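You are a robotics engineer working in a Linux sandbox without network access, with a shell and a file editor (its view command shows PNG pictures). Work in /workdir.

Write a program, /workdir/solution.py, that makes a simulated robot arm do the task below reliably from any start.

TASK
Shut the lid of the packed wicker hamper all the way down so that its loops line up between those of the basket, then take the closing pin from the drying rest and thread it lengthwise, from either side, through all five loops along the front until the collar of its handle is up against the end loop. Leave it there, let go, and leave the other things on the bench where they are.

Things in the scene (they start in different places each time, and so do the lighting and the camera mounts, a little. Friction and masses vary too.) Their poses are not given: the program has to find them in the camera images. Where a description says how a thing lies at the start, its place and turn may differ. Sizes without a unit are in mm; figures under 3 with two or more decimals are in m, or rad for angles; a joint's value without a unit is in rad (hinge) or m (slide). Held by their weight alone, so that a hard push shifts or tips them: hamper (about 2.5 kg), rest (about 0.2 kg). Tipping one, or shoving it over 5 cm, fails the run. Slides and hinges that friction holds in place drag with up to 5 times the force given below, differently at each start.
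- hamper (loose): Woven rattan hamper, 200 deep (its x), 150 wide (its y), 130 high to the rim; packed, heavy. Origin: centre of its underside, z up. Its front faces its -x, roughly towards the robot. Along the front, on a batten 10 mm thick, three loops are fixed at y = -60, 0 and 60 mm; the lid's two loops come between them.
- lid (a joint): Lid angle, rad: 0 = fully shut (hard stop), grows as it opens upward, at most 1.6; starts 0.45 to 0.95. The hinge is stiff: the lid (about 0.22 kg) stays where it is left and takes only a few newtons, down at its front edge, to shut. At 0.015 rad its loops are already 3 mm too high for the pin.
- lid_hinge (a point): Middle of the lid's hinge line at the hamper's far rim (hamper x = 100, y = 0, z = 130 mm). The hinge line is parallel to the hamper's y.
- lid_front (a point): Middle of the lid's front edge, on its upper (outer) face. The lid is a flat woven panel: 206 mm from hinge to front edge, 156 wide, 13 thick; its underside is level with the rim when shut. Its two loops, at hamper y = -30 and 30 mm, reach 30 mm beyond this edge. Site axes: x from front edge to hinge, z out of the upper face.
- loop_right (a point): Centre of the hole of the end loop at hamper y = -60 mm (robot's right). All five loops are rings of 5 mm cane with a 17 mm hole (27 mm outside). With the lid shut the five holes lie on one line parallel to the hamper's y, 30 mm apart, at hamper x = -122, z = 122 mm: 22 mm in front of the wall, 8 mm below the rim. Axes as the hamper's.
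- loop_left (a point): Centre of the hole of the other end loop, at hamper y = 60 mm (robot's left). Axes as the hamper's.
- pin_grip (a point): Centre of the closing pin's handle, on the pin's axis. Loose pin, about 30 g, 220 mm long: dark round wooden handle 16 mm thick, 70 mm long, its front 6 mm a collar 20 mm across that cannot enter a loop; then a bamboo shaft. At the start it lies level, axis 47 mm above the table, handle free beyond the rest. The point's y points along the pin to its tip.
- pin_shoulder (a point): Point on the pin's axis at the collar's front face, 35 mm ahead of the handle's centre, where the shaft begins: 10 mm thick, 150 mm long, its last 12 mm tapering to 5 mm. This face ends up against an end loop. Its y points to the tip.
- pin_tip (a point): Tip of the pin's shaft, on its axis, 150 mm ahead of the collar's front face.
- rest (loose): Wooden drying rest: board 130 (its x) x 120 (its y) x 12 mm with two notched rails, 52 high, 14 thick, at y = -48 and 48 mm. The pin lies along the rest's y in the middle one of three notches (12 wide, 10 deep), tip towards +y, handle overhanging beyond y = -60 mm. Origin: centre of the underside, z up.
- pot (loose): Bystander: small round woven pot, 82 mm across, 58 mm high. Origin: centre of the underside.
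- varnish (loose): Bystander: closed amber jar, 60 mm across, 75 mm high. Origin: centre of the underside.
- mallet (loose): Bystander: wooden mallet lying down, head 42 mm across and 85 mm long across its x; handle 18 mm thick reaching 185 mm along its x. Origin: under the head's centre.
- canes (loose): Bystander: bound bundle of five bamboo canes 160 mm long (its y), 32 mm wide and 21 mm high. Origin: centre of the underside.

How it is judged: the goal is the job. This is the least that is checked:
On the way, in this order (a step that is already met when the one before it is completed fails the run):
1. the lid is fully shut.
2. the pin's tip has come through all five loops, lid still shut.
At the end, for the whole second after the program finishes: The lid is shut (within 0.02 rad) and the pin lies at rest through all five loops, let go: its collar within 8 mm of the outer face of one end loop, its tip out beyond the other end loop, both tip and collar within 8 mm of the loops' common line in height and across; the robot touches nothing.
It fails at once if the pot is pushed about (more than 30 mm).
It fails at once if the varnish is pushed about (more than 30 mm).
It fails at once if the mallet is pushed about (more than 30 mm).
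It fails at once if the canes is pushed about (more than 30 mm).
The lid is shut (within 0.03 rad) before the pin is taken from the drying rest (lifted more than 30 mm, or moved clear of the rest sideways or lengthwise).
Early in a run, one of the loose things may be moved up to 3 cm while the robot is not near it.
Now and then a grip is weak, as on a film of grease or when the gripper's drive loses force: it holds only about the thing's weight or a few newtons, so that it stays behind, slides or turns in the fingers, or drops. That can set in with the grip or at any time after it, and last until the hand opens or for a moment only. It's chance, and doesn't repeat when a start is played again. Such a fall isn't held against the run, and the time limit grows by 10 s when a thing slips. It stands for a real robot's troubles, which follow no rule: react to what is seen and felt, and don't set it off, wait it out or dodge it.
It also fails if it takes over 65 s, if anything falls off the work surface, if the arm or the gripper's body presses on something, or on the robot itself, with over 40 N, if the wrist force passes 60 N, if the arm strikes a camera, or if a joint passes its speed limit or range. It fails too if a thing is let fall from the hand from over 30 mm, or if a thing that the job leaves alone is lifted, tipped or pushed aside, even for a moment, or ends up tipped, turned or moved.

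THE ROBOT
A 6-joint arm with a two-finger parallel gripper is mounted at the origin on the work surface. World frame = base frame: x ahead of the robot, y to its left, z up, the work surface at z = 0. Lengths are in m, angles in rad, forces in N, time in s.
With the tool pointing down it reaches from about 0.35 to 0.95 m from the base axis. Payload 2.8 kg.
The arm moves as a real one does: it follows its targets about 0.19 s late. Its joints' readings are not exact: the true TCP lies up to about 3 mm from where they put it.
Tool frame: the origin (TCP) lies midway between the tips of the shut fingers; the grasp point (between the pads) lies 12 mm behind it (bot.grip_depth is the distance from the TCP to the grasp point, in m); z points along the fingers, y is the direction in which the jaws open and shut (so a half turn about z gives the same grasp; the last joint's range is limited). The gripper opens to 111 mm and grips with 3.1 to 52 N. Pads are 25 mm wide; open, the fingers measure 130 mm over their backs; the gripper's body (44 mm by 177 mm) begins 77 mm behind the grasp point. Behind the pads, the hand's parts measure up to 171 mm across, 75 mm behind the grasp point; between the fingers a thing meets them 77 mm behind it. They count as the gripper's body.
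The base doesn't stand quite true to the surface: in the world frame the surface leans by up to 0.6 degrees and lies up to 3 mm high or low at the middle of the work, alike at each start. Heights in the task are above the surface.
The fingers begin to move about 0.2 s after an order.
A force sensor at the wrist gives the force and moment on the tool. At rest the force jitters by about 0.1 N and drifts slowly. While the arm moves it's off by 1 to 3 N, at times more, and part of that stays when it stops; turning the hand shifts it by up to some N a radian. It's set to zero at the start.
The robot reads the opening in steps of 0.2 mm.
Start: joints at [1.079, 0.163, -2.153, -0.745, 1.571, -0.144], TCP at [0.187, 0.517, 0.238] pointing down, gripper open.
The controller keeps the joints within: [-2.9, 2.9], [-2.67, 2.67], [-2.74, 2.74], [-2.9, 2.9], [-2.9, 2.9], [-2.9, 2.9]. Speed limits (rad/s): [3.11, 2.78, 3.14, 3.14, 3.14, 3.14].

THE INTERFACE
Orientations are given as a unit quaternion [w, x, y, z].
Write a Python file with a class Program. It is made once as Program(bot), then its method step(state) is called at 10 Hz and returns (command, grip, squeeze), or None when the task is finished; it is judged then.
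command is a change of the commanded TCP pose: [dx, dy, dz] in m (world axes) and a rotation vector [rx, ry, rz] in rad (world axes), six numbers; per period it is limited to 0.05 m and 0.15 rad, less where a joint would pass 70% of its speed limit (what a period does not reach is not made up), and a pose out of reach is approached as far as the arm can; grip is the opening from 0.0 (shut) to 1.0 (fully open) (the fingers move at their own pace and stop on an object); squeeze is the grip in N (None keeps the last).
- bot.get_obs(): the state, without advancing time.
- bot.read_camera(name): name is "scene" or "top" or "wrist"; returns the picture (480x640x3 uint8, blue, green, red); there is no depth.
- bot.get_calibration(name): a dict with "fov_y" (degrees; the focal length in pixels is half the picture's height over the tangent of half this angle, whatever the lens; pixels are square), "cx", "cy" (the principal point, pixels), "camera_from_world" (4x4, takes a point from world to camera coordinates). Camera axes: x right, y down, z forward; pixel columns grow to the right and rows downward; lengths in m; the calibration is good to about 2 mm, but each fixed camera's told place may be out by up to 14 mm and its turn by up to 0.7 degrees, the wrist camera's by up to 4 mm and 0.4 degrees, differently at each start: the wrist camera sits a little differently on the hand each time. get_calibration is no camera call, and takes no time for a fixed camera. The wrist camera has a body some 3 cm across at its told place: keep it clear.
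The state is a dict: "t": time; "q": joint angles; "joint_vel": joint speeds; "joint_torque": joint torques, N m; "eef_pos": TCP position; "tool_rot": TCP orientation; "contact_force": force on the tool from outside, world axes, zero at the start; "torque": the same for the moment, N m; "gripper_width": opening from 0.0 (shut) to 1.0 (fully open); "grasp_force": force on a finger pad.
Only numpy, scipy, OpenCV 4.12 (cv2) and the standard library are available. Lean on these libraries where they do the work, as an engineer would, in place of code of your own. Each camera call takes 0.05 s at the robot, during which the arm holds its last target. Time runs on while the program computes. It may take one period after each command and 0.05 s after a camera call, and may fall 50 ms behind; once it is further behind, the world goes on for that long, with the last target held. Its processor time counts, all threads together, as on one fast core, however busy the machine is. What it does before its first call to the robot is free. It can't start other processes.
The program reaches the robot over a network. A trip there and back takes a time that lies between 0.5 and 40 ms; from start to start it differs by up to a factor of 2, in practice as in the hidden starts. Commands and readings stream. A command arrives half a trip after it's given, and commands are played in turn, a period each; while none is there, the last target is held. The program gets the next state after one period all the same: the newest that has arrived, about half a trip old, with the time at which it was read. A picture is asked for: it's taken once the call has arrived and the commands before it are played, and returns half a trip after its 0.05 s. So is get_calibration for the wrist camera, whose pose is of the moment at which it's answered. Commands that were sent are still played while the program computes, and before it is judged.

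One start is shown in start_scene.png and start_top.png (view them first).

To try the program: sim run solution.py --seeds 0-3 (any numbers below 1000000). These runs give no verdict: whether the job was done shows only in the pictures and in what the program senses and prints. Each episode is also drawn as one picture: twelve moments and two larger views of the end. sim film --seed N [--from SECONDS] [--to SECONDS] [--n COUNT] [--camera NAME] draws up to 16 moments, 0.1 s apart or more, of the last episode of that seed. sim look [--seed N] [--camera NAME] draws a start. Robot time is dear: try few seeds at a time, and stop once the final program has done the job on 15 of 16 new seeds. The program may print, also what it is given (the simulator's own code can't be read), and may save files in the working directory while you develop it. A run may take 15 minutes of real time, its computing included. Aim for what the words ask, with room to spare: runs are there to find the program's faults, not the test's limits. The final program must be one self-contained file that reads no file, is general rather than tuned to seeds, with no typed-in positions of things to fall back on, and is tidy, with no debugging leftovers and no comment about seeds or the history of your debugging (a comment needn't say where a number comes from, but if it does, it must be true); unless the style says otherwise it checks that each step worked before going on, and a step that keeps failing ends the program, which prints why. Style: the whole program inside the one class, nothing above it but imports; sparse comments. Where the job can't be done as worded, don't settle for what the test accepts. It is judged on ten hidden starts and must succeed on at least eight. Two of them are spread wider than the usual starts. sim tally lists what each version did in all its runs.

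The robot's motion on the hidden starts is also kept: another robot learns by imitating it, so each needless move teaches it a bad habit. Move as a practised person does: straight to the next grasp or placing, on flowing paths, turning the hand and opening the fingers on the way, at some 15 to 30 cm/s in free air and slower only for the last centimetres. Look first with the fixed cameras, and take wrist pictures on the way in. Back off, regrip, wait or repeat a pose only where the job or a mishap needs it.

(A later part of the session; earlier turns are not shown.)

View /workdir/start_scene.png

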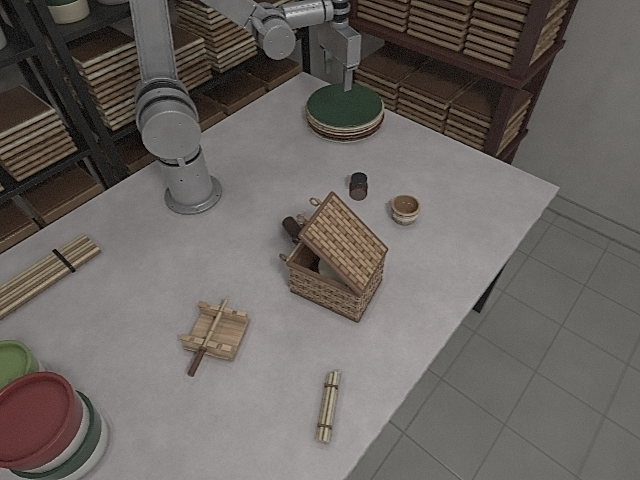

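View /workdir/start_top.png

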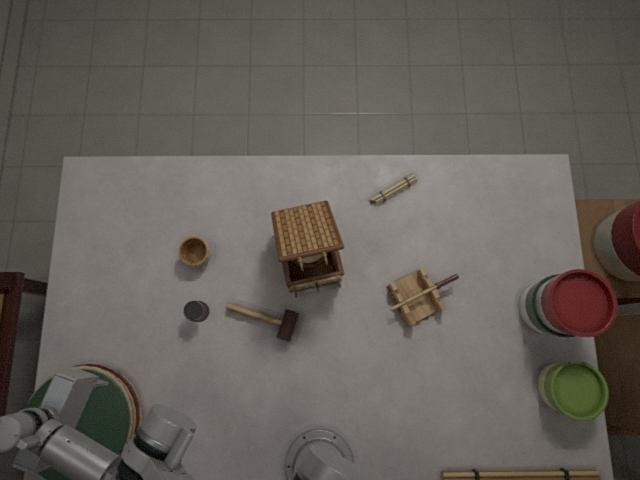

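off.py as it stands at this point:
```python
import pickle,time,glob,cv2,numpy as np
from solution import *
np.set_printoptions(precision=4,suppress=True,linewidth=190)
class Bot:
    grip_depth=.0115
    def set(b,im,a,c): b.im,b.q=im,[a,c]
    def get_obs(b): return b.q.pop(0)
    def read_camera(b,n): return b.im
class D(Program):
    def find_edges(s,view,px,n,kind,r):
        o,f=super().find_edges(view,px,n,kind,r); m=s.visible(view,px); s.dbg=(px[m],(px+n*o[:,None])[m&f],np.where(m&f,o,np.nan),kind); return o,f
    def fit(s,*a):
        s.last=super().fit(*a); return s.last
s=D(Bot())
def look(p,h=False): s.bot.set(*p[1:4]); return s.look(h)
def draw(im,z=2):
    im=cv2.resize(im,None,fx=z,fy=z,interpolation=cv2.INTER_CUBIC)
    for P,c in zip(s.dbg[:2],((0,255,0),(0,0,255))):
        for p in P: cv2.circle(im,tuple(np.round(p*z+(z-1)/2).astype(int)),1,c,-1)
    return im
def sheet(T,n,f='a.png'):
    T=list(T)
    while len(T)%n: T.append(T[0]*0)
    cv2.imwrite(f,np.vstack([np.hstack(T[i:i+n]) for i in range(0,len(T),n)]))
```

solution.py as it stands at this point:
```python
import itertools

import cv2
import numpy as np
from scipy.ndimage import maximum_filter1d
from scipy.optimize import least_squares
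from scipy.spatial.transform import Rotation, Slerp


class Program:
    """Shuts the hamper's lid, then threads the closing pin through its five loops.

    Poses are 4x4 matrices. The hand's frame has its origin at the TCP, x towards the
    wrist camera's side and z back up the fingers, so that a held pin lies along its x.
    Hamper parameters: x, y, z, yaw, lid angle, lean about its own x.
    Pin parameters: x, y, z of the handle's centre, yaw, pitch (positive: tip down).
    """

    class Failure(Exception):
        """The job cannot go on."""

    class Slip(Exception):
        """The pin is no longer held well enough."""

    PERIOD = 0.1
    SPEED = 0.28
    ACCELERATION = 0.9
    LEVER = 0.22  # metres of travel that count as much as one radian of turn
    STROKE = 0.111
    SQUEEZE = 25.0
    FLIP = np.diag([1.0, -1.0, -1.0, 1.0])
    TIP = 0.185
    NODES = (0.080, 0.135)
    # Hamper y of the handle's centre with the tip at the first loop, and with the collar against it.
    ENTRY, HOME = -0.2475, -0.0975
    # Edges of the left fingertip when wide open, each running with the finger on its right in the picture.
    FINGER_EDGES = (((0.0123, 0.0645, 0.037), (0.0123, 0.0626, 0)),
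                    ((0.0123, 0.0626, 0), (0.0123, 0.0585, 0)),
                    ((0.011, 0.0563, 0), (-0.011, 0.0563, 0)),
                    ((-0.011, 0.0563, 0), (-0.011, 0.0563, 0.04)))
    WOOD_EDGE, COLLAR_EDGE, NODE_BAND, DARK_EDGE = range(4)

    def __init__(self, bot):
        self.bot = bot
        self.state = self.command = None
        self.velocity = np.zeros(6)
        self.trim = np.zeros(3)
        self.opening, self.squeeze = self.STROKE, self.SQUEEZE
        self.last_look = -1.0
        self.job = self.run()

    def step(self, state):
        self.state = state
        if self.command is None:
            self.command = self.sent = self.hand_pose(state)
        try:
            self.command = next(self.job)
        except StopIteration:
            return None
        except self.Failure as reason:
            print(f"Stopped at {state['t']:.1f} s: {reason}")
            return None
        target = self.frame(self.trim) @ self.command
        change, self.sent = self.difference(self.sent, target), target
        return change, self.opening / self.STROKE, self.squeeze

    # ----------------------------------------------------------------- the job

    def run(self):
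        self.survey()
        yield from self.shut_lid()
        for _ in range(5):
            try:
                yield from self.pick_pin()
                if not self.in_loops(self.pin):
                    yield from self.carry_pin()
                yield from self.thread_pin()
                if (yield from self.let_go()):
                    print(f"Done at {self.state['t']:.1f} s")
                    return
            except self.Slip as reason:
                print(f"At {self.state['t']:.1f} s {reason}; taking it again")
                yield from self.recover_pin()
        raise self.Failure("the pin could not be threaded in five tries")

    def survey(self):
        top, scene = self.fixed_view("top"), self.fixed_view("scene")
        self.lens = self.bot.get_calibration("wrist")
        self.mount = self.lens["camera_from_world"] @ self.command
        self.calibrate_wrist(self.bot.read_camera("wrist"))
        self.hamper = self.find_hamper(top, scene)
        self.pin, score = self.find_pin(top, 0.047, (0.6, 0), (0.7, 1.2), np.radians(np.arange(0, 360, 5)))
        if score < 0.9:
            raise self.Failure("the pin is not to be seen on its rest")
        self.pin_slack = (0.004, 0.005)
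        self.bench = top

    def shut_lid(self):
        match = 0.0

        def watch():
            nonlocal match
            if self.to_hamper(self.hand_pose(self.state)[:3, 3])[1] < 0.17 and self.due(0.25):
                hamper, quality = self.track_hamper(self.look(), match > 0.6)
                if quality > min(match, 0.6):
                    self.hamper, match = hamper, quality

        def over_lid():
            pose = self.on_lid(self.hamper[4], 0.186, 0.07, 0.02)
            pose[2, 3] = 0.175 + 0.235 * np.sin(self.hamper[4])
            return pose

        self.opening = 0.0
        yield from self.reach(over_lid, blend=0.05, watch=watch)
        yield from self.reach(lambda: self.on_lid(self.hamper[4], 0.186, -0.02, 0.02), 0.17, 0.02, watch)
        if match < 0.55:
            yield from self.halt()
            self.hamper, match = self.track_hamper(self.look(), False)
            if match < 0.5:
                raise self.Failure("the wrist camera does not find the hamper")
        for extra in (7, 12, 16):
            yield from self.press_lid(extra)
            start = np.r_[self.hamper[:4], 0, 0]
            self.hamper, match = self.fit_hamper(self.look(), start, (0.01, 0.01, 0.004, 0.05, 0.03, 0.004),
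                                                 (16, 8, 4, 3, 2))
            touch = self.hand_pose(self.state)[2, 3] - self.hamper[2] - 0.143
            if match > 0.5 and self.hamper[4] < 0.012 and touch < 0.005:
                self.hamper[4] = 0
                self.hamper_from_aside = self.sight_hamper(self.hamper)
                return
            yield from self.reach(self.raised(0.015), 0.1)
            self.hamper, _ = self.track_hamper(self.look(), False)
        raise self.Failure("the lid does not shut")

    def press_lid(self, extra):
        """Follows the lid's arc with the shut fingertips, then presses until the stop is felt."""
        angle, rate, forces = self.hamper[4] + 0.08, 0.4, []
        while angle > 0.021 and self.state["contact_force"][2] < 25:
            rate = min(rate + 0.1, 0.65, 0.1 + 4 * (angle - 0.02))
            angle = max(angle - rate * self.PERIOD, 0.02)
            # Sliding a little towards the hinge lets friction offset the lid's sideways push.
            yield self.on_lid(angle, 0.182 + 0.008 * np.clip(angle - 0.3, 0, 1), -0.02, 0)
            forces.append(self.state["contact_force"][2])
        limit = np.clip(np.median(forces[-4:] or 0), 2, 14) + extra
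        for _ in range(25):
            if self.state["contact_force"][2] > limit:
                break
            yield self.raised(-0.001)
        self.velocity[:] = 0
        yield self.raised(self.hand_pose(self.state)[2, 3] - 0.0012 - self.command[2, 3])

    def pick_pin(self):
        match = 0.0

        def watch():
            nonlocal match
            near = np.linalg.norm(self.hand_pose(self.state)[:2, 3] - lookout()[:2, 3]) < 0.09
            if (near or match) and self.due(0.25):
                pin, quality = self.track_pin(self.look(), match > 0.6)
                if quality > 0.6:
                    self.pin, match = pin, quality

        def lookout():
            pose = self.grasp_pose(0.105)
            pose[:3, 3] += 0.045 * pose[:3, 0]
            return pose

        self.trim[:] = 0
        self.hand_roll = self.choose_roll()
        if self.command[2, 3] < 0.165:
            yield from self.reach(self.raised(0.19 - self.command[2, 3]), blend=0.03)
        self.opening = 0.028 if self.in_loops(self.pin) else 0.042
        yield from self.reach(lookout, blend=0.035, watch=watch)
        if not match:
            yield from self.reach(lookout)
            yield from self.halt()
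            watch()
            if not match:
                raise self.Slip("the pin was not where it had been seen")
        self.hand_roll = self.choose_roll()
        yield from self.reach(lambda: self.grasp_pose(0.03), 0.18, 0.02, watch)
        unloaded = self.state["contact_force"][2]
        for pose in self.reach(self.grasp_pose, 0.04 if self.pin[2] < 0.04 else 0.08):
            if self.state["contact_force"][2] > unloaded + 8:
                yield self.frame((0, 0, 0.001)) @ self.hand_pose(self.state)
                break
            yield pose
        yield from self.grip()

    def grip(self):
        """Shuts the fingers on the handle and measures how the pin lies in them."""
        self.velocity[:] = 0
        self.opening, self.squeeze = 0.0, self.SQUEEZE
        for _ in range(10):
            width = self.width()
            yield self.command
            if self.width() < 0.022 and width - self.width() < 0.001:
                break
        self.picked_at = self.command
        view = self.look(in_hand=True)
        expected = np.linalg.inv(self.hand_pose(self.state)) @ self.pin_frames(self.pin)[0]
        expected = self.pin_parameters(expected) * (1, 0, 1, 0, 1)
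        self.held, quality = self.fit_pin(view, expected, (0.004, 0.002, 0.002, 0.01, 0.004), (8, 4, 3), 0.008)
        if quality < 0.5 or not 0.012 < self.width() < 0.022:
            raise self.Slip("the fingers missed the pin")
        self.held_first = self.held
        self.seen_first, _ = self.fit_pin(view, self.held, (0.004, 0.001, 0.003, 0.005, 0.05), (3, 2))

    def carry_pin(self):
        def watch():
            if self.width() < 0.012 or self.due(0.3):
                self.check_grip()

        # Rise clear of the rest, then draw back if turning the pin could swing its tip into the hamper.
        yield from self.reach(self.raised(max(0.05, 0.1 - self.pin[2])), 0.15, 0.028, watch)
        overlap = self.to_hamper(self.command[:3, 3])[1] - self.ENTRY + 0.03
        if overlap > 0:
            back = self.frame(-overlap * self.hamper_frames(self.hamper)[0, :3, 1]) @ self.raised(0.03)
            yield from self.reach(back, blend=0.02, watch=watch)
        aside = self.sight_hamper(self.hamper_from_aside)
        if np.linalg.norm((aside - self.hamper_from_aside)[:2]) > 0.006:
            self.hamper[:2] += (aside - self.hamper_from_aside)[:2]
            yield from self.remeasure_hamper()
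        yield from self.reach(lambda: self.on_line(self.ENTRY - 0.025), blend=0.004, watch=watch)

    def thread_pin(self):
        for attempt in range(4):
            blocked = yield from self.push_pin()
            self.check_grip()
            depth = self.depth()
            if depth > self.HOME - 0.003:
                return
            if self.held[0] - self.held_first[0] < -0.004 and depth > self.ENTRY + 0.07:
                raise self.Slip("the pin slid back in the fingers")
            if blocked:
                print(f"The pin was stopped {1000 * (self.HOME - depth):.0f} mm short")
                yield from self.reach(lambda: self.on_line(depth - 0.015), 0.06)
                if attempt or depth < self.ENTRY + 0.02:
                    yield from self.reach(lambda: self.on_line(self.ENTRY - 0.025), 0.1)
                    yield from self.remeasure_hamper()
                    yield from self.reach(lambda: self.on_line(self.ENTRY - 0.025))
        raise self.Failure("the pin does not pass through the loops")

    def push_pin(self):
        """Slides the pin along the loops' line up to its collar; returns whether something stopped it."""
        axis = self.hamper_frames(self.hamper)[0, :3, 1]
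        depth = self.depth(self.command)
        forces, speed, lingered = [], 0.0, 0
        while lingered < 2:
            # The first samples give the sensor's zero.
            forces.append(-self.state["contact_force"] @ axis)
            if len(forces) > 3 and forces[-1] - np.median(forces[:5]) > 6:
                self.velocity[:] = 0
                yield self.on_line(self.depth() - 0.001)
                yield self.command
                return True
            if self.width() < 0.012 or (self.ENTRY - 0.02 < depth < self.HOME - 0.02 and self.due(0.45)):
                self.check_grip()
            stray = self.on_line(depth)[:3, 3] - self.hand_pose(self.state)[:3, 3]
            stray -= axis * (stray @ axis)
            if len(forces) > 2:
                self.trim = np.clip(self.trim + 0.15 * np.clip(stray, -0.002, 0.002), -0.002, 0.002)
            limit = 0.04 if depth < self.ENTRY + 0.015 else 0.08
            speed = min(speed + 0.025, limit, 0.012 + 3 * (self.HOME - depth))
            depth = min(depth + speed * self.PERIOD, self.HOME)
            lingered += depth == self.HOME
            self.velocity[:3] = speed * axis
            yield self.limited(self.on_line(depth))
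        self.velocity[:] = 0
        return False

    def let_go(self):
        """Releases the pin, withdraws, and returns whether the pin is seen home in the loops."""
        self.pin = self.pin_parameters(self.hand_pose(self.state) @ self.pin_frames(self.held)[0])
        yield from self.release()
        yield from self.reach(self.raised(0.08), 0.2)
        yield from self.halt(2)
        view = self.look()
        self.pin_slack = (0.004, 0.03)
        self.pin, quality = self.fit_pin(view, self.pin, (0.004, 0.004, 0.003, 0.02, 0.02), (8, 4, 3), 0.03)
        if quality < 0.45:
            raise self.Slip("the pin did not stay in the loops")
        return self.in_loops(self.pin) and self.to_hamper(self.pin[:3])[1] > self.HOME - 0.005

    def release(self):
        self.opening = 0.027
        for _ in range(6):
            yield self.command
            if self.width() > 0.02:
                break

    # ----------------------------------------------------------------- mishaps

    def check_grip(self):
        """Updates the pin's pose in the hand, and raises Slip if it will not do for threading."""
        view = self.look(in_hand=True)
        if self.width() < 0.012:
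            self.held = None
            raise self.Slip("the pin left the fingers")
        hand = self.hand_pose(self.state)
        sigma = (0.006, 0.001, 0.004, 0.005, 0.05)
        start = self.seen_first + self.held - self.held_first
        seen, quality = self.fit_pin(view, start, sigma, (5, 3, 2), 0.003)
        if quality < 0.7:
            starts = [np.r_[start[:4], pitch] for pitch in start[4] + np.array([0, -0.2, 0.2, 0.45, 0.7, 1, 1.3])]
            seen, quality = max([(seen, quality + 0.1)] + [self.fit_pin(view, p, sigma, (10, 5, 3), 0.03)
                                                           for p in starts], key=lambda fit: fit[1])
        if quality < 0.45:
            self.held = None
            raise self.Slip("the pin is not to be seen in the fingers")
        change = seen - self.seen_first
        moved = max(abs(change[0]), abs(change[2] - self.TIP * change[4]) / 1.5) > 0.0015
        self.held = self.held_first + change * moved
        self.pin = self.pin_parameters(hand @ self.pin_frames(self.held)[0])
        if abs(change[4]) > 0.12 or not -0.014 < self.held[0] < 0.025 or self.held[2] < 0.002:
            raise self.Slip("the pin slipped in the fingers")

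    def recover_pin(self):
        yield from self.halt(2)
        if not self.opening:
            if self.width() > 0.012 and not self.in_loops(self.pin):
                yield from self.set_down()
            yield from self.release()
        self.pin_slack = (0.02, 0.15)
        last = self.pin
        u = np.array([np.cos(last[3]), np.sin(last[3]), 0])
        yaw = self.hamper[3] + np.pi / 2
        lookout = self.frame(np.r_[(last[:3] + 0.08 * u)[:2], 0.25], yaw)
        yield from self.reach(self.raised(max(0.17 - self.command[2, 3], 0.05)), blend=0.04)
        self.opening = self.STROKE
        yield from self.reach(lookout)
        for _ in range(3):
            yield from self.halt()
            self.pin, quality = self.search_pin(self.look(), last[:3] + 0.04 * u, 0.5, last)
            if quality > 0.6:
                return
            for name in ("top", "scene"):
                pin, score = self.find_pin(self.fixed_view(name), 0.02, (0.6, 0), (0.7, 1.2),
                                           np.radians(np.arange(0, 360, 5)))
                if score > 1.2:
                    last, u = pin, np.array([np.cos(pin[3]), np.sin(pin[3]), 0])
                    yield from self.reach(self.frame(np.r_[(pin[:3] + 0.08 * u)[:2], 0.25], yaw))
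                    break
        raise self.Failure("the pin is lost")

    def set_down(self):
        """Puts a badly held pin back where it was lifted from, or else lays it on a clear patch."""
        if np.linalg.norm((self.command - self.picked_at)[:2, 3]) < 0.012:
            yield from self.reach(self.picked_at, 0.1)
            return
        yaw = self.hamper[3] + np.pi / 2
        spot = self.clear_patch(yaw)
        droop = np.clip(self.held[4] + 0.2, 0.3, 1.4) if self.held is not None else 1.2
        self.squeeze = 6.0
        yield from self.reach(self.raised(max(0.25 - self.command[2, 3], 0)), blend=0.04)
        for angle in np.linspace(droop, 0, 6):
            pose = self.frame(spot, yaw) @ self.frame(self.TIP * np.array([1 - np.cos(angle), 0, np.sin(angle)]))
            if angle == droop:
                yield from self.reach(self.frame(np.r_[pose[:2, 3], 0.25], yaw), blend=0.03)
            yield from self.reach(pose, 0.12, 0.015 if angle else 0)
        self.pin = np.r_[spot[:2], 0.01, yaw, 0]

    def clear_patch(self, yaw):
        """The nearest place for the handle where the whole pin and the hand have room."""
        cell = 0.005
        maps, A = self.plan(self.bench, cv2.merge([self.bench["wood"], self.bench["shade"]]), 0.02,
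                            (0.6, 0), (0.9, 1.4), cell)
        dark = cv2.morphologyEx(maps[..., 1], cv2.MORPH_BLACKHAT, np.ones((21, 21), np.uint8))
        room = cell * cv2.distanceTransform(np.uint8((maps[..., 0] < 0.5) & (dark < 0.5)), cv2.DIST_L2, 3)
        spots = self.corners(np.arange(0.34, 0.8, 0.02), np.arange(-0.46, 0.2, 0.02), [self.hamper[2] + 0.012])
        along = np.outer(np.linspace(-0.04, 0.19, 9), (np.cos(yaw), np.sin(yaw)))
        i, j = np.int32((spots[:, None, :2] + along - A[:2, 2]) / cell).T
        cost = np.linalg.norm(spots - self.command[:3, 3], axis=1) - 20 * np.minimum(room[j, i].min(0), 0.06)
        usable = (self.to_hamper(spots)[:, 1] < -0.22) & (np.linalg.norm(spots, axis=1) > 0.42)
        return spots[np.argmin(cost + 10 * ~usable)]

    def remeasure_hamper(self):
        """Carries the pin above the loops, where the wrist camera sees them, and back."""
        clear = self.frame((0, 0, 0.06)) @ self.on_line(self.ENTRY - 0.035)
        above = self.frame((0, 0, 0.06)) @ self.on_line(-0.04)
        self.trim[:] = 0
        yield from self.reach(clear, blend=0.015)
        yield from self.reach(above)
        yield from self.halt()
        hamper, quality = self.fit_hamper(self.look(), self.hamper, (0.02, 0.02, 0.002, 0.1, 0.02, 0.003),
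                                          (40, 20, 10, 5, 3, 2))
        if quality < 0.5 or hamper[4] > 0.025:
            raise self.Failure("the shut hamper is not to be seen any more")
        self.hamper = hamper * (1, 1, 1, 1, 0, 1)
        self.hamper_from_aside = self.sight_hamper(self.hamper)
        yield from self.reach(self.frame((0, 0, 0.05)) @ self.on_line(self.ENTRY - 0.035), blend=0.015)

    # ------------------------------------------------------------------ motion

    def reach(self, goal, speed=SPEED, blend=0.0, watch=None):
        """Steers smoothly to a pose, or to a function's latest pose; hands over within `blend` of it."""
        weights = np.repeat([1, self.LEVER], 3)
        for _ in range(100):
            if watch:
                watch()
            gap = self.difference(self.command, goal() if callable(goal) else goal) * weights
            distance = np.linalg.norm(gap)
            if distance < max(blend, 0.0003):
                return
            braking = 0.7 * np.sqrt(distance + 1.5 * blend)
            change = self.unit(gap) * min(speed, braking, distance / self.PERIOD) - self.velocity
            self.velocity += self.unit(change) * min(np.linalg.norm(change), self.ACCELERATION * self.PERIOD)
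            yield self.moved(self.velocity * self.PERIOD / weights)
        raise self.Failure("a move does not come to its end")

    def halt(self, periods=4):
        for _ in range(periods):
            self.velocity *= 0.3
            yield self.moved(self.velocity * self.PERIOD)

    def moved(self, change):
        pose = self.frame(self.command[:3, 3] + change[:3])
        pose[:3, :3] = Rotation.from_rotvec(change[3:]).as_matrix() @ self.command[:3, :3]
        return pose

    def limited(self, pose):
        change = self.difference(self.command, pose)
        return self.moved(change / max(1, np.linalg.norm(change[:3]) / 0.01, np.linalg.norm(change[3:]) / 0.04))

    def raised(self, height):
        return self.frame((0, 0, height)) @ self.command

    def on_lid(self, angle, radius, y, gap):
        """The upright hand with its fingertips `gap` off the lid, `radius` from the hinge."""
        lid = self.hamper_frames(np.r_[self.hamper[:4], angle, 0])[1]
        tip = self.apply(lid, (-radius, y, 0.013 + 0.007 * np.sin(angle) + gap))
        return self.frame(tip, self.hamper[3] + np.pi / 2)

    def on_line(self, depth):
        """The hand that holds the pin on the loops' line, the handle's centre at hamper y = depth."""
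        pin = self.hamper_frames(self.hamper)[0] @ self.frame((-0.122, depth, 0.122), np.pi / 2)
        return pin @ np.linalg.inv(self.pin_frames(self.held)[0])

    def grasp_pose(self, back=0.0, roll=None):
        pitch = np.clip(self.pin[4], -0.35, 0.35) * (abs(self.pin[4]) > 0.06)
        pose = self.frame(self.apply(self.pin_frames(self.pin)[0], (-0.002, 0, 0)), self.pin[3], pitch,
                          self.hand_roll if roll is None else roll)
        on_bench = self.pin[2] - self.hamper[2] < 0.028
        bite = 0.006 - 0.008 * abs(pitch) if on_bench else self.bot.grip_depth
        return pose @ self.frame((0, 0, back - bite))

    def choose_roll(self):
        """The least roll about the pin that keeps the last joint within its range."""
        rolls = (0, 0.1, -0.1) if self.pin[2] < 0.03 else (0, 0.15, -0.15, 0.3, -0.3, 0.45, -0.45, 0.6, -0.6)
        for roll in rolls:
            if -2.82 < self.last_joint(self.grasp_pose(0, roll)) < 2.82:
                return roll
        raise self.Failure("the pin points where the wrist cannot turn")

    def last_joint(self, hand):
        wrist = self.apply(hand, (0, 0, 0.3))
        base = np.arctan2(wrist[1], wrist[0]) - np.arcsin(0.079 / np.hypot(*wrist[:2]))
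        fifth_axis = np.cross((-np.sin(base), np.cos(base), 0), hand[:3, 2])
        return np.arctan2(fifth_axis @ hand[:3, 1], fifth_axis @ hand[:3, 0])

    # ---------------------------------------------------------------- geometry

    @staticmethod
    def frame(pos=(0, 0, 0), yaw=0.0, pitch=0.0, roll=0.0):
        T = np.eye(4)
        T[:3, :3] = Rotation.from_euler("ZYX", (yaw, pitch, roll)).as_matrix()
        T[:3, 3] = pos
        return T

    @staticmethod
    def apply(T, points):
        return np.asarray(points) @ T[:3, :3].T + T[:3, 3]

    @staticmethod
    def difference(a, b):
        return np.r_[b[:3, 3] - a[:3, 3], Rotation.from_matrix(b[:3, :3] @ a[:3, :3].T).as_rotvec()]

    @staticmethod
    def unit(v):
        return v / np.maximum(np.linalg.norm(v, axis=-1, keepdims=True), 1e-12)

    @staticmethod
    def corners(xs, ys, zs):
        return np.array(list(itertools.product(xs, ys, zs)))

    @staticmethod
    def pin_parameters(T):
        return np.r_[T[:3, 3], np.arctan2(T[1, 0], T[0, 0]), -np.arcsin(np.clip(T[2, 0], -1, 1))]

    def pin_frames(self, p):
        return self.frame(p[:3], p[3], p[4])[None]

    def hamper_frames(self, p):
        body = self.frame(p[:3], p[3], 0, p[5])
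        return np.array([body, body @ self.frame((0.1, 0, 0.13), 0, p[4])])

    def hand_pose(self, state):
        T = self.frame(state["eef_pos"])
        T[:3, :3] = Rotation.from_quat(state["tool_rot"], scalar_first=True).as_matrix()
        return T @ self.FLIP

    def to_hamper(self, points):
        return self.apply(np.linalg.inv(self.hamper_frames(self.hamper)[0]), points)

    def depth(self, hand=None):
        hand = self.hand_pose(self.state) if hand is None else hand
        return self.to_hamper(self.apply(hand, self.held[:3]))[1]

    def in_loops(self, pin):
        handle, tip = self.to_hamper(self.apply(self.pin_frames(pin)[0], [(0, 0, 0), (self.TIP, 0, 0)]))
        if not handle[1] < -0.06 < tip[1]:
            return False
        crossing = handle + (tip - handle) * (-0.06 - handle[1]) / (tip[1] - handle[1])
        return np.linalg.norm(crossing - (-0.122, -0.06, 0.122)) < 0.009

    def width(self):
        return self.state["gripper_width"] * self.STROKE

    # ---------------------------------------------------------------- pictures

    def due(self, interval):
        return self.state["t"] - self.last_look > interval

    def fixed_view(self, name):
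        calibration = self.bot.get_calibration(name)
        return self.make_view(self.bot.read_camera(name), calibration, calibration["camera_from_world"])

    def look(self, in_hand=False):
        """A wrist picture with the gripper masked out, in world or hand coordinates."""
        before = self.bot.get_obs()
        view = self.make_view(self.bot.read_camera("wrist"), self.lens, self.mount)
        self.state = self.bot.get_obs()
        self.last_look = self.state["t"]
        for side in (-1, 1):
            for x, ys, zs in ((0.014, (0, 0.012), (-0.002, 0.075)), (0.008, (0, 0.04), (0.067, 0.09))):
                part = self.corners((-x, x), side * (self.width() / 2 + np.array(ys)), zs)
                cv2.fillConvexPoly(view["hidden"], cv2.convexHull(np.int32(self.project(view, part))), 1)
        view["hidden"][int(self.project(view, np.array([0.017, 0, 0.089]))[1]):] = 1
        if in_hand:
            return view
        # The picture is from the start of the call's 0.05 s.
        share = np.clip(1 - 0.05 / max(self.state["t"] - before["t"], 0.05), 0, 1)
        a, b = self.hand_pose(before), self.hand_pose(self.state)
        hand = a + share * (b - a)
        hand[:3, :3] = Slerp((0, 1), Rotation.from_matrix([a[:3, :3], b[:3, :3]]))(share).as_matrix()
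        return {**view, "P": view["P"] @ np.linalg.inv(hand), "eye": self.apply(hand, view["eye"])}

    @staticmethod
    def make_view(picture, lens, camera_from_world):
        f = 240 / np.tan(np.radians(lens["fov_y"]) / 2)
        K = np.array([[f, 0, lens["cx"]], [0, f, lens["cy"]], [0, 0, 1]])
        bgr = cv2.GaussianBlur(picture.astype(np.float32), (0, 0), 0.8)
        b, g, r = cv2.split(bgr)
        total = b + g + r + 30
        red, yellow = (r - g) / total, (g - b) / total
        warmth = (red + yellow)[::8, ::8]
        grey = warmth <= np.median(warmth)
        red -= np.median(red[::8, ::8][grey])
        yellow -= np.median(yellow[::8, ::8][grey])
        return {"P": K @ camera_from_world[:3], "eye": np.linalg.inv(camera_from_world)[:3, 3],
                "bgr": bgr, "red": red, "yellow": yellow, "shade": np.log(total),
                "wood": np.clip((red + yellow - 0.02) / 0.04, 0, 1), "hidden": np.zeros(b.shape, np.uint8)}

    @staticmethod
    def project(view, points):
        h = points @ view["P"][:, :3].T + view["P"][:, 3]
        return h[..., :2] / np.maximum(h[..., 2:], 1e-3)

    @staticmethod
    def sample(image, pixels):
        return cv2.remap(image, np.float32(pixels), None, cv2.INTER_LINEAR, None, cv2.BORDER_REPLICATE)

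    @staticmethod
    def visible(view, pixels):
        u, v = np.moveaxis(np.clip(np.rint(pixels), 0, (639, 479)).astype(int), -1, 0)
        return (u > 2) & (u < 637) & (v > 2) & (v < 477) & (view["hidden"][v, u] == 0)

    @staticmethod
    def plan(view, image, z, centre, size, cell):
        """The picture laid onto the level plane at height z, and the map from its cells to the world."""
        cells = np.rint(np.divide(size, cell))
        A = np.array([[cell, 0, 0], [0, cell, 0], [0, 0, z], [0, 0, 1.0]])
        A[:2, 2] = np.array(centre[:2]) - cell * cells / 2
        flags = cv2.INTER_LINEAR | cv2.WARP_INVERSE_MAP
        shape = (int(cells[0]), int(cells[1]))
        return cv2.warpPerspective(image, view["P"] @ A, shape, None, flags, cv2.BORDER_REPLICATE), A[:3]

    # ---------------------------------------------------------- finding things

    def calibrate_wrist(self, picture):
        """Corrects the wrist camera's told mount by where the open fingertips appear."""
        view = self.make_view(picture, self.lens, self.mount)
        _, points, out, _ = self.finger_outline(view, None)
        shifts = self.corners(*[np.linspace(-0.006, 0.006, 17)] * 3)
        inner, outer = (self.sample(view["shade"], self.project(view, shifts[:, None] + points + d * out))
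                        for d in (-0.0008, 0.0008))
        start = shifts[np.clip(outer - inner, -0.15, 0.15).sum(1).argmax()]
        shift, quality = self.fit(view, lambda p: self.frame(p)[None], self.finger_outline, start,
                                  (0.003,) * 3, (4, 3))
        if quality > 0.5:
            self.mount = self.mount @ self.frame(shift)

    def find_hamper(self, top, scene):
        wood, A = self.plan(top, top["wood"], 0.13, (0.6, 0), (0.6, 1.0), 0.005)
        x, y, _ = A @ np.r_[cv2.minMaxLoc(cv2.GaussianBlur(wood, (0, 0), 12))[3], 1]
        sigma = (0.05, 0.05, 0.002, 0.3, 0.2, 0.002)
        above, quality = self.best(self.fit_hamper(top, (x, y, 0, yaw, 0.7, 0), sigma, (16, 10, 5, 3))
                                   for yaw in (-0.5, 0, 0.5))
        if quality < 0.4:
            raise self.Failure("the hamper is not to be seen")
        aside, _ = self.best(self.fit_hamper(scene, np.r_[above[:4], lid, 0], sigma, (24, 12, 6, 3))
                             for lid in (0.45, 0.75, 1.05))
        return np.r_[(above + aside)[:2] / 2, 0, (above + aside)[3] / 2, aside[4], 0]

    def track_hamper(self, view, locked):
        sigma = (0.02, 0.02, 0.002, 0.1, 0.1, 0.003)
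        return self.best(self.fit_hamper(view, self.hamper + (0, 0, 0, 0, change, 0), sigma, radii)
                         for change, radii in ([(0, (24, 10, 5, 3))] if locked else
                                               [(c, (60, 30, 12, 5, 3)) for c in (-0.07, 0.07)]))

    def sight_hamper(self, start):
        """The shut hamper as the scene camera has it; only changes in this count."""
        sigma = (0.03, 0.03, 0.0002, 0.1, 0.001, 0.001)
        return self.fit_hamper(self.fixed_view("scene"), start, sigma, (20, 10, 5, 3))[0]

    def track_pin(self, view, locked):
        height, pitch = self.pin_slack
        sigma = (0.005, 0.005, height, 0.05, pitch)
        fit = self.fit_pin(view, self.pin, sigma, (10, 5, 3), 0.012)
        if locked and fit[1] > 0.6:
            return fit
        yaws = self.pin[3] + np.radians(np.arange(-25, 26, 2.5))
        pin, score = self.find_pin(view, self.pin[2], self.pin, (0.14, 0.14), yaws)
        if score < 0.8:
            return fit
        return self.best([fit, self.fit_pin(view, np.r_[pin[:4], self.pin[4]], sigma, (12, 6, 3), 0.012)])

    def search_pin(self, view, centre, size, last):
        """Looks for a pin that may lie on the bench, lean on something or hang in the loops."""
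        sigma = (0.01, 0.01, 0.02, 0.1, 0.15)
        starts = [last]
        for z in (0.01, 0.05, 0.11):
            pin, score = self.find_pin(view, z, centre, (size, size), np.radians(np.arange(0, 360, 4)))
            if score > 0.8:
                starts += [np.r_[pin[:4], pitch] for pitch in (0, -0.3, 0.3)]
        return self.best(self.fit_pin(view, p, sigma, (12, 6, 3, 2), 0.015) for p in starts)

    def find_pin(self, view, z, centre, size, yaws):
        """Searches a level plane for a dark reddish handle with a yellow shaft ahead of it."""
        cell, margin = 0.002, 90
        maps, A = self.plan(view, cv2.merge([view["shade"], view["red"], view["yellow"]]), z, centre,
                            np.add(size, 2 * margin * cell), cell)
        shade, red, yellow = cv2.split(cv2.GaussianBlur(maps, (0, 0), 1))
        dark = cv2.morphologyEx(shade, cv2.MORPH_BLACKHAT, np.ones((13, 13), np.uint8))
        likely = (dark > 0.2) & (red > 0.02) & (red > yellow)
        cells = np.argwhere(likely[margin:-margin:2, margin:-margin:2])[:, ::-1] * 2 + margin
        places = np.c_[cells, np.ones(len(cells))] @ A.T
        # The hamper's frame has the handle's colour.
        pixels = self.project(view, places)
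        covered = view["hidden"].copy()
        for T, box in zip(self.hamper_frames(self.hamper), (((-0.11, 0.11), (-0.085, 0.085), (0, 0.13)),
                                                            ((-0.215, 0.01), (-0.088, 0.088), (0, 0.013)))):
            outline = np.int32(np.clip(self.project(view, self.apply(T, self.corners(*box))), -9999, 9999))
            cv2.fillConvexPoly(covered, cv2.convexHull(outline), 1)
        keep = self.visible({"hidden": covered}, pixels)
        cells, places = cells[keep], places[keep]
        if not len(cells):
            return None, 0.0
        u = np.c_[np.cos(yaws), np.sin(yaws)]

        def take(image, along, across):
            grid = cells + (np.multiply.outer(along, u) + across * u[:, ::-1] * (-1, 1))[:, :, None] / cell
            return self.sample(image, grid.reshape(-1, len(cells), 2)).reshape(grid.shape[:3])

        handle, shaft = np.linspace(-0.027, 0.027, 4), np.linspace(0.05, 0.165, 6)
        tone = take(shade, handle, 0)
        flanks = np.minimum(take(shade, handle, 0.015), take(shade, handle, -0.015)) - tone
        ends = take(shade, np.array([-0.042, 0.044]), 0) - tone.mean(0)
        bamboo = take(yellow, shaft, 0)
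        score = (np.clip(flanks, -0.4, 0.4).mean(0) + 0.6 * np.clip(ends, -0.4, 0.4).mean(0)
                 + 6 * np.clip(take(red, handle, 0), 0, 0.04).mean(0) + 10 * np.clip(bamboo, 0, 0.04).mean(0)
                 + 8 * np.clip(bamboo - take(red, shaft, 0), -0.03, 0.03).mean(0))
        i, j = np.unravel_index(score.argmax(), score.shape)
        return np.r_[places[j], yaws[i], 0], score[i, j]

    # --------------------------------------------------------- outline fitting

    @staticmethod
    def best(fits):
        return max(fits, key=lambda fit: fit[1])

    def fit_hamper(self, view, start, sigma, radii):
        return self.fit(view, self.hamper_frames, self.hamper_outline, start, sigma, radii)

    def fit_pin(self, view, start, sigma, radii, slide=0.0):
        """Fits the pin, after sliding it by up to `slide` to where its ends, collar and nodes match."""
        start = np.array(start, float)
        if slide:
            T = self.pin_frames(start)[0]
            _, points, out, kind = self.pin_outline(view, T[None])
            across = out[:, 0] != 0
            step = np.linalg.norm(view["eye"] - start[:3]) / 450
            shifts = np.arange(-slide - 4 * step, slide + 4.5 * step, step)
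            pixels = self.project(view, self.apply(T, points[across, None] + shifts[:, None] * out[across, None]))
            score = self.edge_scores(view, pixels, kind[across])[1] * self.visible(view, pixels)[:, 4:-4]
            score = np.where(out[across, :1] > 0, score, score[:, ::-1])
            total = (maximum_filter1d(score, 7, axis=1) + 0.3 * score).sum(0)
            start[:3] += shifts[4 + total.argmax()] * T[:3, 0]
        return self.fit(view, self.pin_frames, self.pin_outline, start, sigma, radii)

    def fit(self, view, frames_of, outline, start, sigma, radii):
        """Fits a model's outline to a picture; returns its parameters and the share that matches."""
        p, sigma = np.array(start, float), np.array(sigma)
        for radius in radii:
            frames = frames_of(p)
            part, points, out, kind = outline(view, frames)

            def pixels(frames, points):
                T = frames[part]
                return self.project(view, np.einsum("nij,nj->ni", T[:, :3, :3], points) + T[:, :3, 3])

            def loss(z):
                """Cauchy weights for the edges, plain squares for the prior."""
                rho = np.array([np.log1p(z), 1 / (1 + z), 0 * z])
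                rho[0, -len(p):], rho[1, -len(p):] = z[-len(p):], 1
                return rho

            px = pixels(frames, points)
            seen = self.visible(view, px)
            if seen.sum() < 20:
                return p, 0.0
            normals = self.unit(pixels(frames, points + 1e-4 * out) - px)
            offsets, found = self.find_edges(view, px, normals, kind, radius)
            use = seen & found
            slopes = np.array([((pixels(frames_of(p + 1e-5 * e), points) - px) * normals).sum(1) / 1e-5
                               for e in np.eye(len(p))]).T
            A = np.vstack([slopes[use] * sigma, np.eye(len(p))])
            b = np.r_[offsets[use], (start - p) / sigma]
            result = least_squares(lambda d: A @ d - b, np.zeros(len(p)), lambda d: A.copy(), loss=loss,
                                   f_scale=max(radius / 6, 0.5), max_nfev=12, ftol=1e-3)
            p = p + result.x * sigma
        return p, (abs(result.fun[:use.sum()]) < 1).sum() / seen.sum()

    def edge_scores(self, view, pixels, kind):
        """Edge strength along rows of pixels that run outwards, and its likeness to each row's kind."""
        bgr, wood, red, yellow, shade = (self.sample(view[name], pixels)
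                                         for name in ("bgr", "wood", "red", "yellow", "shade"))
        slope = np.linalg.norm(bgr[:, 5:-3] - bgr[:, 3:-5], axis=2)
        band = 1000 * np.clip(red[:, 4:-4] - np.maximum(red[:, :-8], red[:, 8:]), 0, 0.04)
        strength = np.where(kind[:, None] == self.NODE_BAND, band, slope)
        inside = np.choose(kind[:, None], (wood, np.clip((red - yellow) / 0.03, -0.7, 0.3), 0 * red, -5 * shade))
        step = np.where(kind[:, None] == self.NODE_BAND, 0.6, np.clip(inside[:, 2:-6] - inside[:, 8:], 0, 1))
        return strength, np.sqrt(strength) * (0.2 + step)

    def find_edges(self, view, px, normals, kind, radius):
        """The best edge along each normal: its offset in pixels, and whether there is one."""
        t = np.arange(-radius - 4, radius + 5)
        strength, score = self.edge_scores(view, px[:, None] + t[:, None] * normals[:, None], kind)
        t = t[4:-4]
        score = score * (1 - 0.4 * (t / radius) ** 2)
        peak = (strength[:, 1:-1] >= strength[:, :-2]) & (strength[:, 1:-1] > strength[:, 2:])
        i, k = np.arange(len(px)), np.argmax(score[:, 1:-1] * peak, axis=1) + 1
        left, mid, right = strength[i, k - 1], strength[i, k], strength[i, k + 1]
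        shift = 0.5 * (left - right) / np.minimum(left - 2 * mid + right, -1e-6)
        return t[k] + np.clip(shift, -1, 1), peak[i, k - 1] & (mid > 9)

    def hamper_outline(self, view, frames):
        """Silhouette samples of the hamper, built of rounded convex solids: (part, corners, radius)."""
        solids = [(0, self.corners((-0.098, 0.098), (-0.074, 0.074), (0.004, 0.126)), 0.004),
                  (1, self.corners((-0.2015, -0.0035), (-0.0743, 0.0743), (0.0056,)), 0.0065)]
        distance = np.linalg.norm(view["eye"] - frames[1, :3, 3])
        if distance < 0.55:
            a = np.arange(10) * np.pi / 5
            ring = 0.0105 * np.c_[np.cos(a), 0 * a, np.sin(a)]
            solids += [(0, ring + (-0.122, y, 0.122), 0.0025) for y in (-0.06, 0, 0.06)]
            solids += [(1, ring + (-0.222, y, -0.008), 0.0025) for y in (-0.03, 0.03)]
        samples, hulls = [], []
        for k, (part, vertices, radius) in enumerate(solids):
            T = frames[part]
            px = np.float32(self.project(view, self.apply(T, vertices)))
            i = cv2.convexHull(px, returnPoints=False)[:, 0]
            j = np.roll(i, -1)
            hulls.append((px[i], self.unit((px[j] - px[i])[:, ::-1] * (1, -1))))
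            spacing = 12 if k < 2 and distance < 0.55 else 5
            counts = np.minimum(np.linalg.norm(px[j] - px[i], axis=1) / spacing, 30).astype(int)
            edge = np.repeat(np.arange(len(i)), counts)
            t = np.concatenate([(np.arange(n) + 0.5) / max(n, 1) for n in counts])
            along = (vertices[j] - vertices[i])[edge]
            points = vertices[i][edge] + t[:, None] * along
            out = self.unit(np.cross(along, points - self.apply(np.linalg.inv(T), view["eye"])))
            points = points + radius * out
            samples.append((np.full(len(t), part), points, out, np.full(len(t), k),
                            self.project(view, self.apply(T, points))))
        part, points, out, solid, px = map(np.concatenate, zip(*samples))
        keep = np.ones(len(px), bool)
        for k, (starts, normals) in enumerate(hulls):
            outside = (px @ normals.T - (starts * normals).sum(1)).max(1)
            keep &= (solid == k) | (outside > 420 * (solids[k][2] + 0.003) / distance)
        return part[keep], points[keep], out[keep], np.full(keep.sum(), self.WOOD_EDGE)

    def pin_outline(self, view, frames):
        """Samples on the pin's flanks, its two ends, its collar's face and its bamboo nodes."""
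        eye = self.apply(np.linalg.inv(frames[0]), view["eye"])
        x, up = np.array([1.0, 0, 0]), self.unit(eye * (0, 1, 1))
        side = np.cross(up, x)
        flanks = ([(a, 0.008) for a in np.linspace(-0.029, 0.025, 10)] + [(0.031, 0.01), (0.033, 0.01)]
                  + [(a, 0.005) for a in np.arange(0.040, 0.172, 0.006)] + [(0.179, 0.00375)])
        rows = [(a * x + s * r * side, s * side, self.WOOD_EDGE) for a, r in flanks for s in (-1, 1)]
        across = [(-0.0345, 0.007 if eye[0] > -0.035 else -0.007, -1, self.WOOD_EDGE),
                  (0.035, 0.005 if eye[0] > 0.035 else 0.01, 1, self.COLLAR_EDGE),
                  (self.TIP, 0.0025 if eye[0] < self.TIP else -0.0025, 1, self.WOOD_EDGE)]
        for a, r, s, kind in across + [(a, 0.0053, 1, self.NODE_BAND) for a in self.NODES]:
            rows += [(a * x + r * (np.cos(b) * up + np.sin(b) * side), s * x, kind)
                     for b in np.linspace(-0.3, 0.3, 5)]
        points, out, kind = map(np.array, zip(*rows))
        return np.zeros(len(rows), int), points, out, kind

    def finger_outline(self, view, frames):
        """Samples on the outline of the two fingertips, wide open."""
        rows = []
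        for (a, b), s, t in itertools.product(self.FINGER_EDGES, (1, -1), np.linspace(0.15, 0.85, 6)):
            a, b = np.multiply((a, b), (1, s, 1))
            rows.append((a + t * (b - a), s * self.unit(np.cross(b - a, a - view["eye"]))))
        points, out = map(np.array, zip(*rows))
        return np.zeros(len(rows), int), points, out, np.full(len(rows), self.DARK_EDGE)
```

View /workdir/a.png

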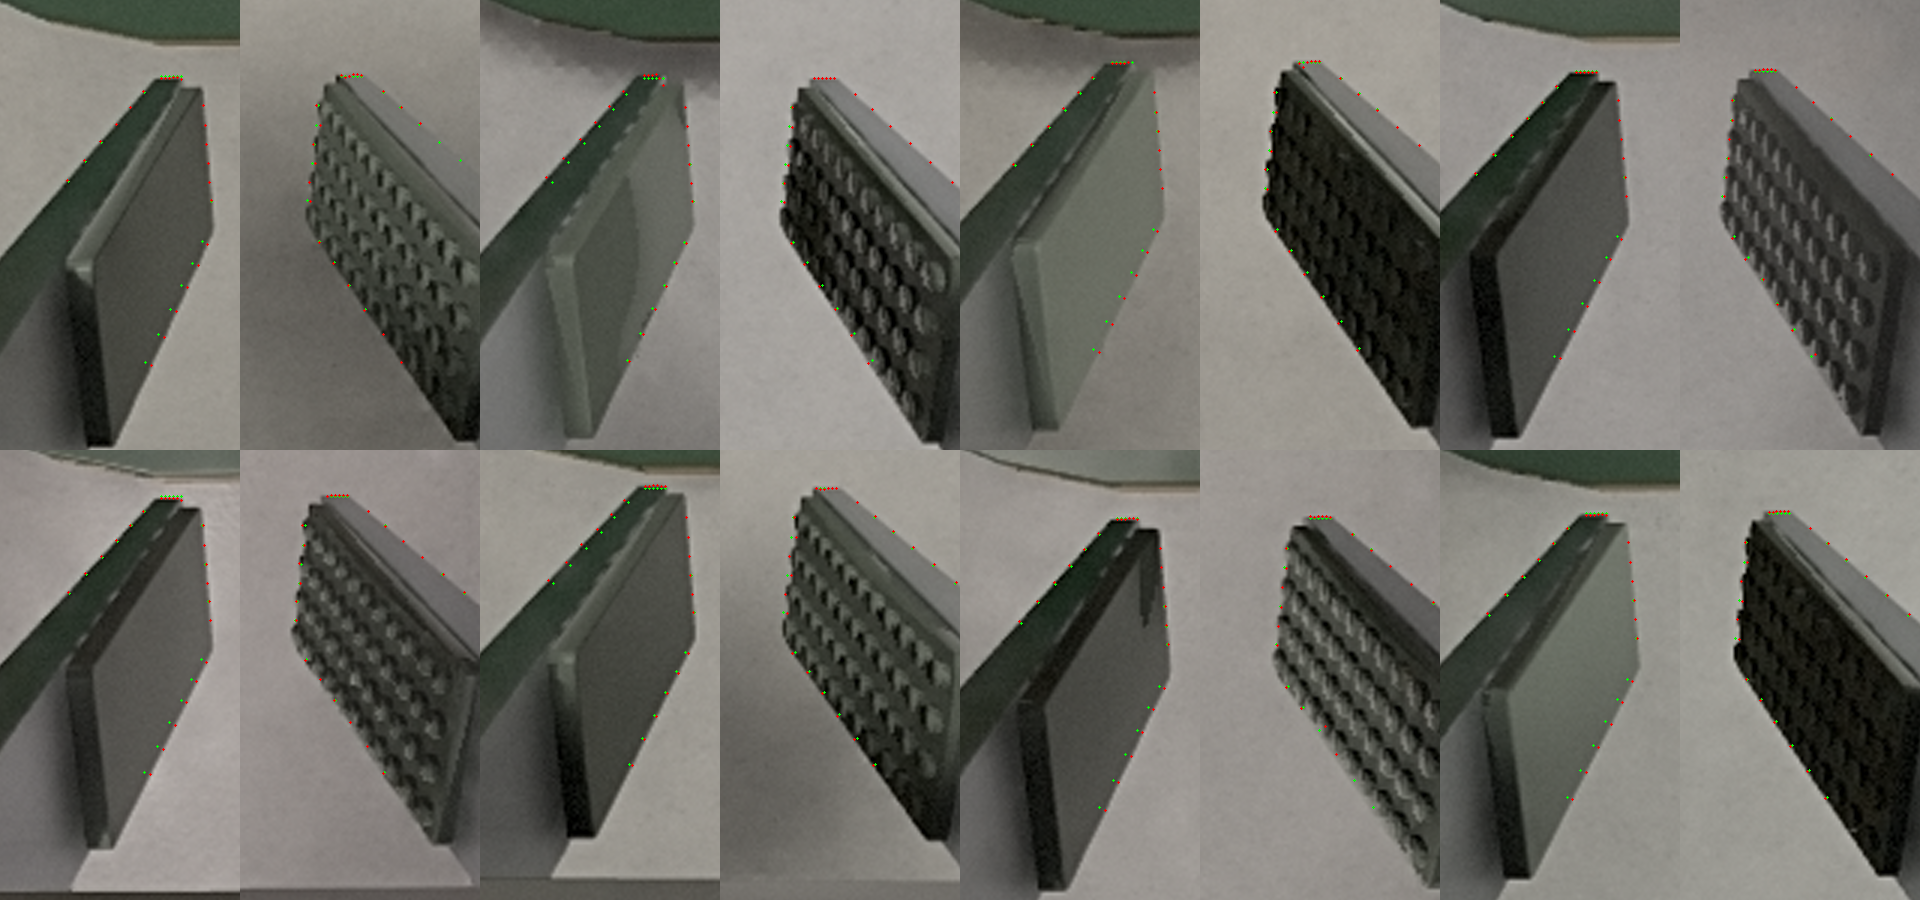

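```bash
cd /workdir; python3 - <<'E'
s=open('solution.py').read()
s=s.replace("((0.011, 0.0563, 0), (-0.011, 0.0563, 0)),","((0.011, 0.0563, 0), (-0.012, 0.0563, 0)),").replace("((-0.011, 0.0563, 0), (-0.011, 0.0563, 0.04)))","((-0.012, 0.0563, 0), (-0.012, 0.0563, 0.04)))")
a=s.index("    def track_hamper");b=s.index("    def sight_hamper")
s=s[:a]+'''    def track_hamper(self, view):
        """Updates the hamper; the lid's angle, and the quality returned, need the whole lid in view."""
        whole = self.to_hamper(view["eye"])[1] < 0.17
        sigma = (0.02, 0.02, 0.002, 0.1, 0.1 if whole else 0.002, 0.003)
        starts = [(-0.04, 24), (0.04, 24), (0, 60)] if whole else [(0, 60)]
        hamper, quality = self.best(self.fit_hamper(view, self.hamper + (0, 0, 0, 0, change, 0), sigma,
                                                    (radius, radius // 2, 6, 3)) for change, radius in starts)
        if quality > 0.55:
            self.hamper = hamper
        return quality * whole

'''+s[b:]
s=s.replace('''                hamper, quality = self.track_hamper(self.look(), match > 0.6)
                if quality > min(match, 0.6):
                    self.hamper, match = hamper, quality
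''','''                match = max(match, self.track_hamper(self.look()))
''')
s=s.replace('''        if match < 0.55:
            yield from self.halt()
            self.hamper, match = self.track_hamper(self.look(), False)
            if match < 0.5:
''','''        if match < 0.6:
            yield from self.halt()
            if self.track_hamper(self.look()) < 0.55:
''')
s=s.replace("            self.hamper, _ = self.track_hamper(self.look(), False)\n","            self.track_hamper(self.look())\n")
open('solution.py','w').write(s)
E
cat > devtail.py <<'E'


import pickle,time,sys
np.set_printoptions(precision=4,suppress=True,linewidth=190)
Base=Program
class Spy:
    def __init__(s,b): s.b=b; s.grip_depth=b.grip_depth; s.pics=[]; s.o=None
    def get_obs(s):
        s.o=s.b.get_obs()
        if s.pics and s.pics[-1][3] is None: s.pics[-1][3]=s.o
        return s.o
    def get_calibration(s,n): return s.b.get_calibration(n)
    def read_camera(s,n):
        im=s.b.read_camera(n); s.pics.append([n,im,s.o,None,[],s.b.get_calibration(n) if n!='wrist' else None]); return im
class Program(Base):
    def __init__(s,bot):
        Base.__init__(s,Spy(bot)); s.log=[]; s.ev=[]
    def where(s):
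        g=s.job;n=[]
        while g is not None: n.append(g.gi_code.co_name); g=g.gi_yieldfrom
        return '/'.join(n[1:])
    def fit(s,view,fr,ol,start,sigma,radii):
        r=Base.fit(s,view,fr,ol,start,sigma,radii); s.bot.pics[-1][4].append((sys._getframe(2).f_code.co_name,ol.__name__,np.array(start),r)); return r
    def step(s,st):
        try: r=Base.step(s,st)
        except Exception:
            import traceback; traceback.print_exc(); r=None
        if r is not None: r=s.tamper(r)
        s.log.append((st,s.command.copy(),s.where(),s.trim.copy(),getattr(s,'held',None),s.hamper.copy() if hasattr(s,'hamper') else None))
        if r is None:
            n=f'{s.log[0][5][0]*1000:.0f}_{s.log[0][5][1]*1000:.0f}_{TAG}'
            pickle.dump((s.log,s.bot.pics,{k:getattr(s,k,None) for k in('lens','mount','hamper','pin','held','hand_roll')}),open(f'data/r_{n}.pk','wb'))
            print('file',n,'hamper',s.hamper,'pin in hamper',s.to_hamper(s.apply(s.pin_frames(s.pin)[0],[(.035,0,0),(.185,0,0)])).ravel()*1000,'roll',getattr(s,'hand_roll',0))
        return r
    def tamper(s,r): return r
E
cat > go.sh <<'E'
#!/bin/bash
# go.sh seeds tag [extra]
(cat solution.py devtail.py; [ -n "$3" ] && cat $3; echo "TAG='$2'") > dev.py; sim run dev.py --seeds $1
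E
chmod +x go.sh; cat > show.py <<'E'
from off import *
import sys
log,pics,info=pickle.load(open(f'data/r_{sys.argv[1]}.pk','rb'))
t0,t1=(map(float,sys.argv[2:4])) if len(sys.argv)>3 else (0,99)
rows=[(st['t'],f"{w[:38]:38} {c[:3,3]*1000} {((st['eef_pos']-c[:3,3])*1000).round(1)} F{st['contact_force'].round(1)} w{st['gripper_width']*111:.1f} g{st['grasp_force']:.0f}") for st,c,w,tr,h,hm in log]
for k,p in enumerate(pics):
    for f in p[4]: rows.append((p[3]['t'] if p[3] and p[2] else 0,f"      #{k} {p[0]} {f[0]} {f[3][0]} q{f[3][1]:.2f}"))
for t,r in sorted(rows,key=lambda r:r[0]):
    if t0<=t<=t1 and (len(sys.argv)<5 or '#' in r): print(f'{t:.2f}',r)
E
./go.sh 3 a
```

```text
seed 3: ran (16.93 s, 0.17 s of it while the program computed)
  peaks (forces smoothed over 0.04 s; joint_speed as a share of its limit): {'wrist_N': 19.87, 'joint_speed': 0.25}
  printed:
    Done at 15.6 s
    file 580_129_a hamper [ 0.5978  0.1252  0.0034  0.0453  0.     -0.0011] pin in hamper [-122.0137  -62.9622  116.9003 -122.2432   86.7526  107.6573] roll 0
seed 3 drawn, picture: /workdir/pics/film_11_3.png
1 run
```

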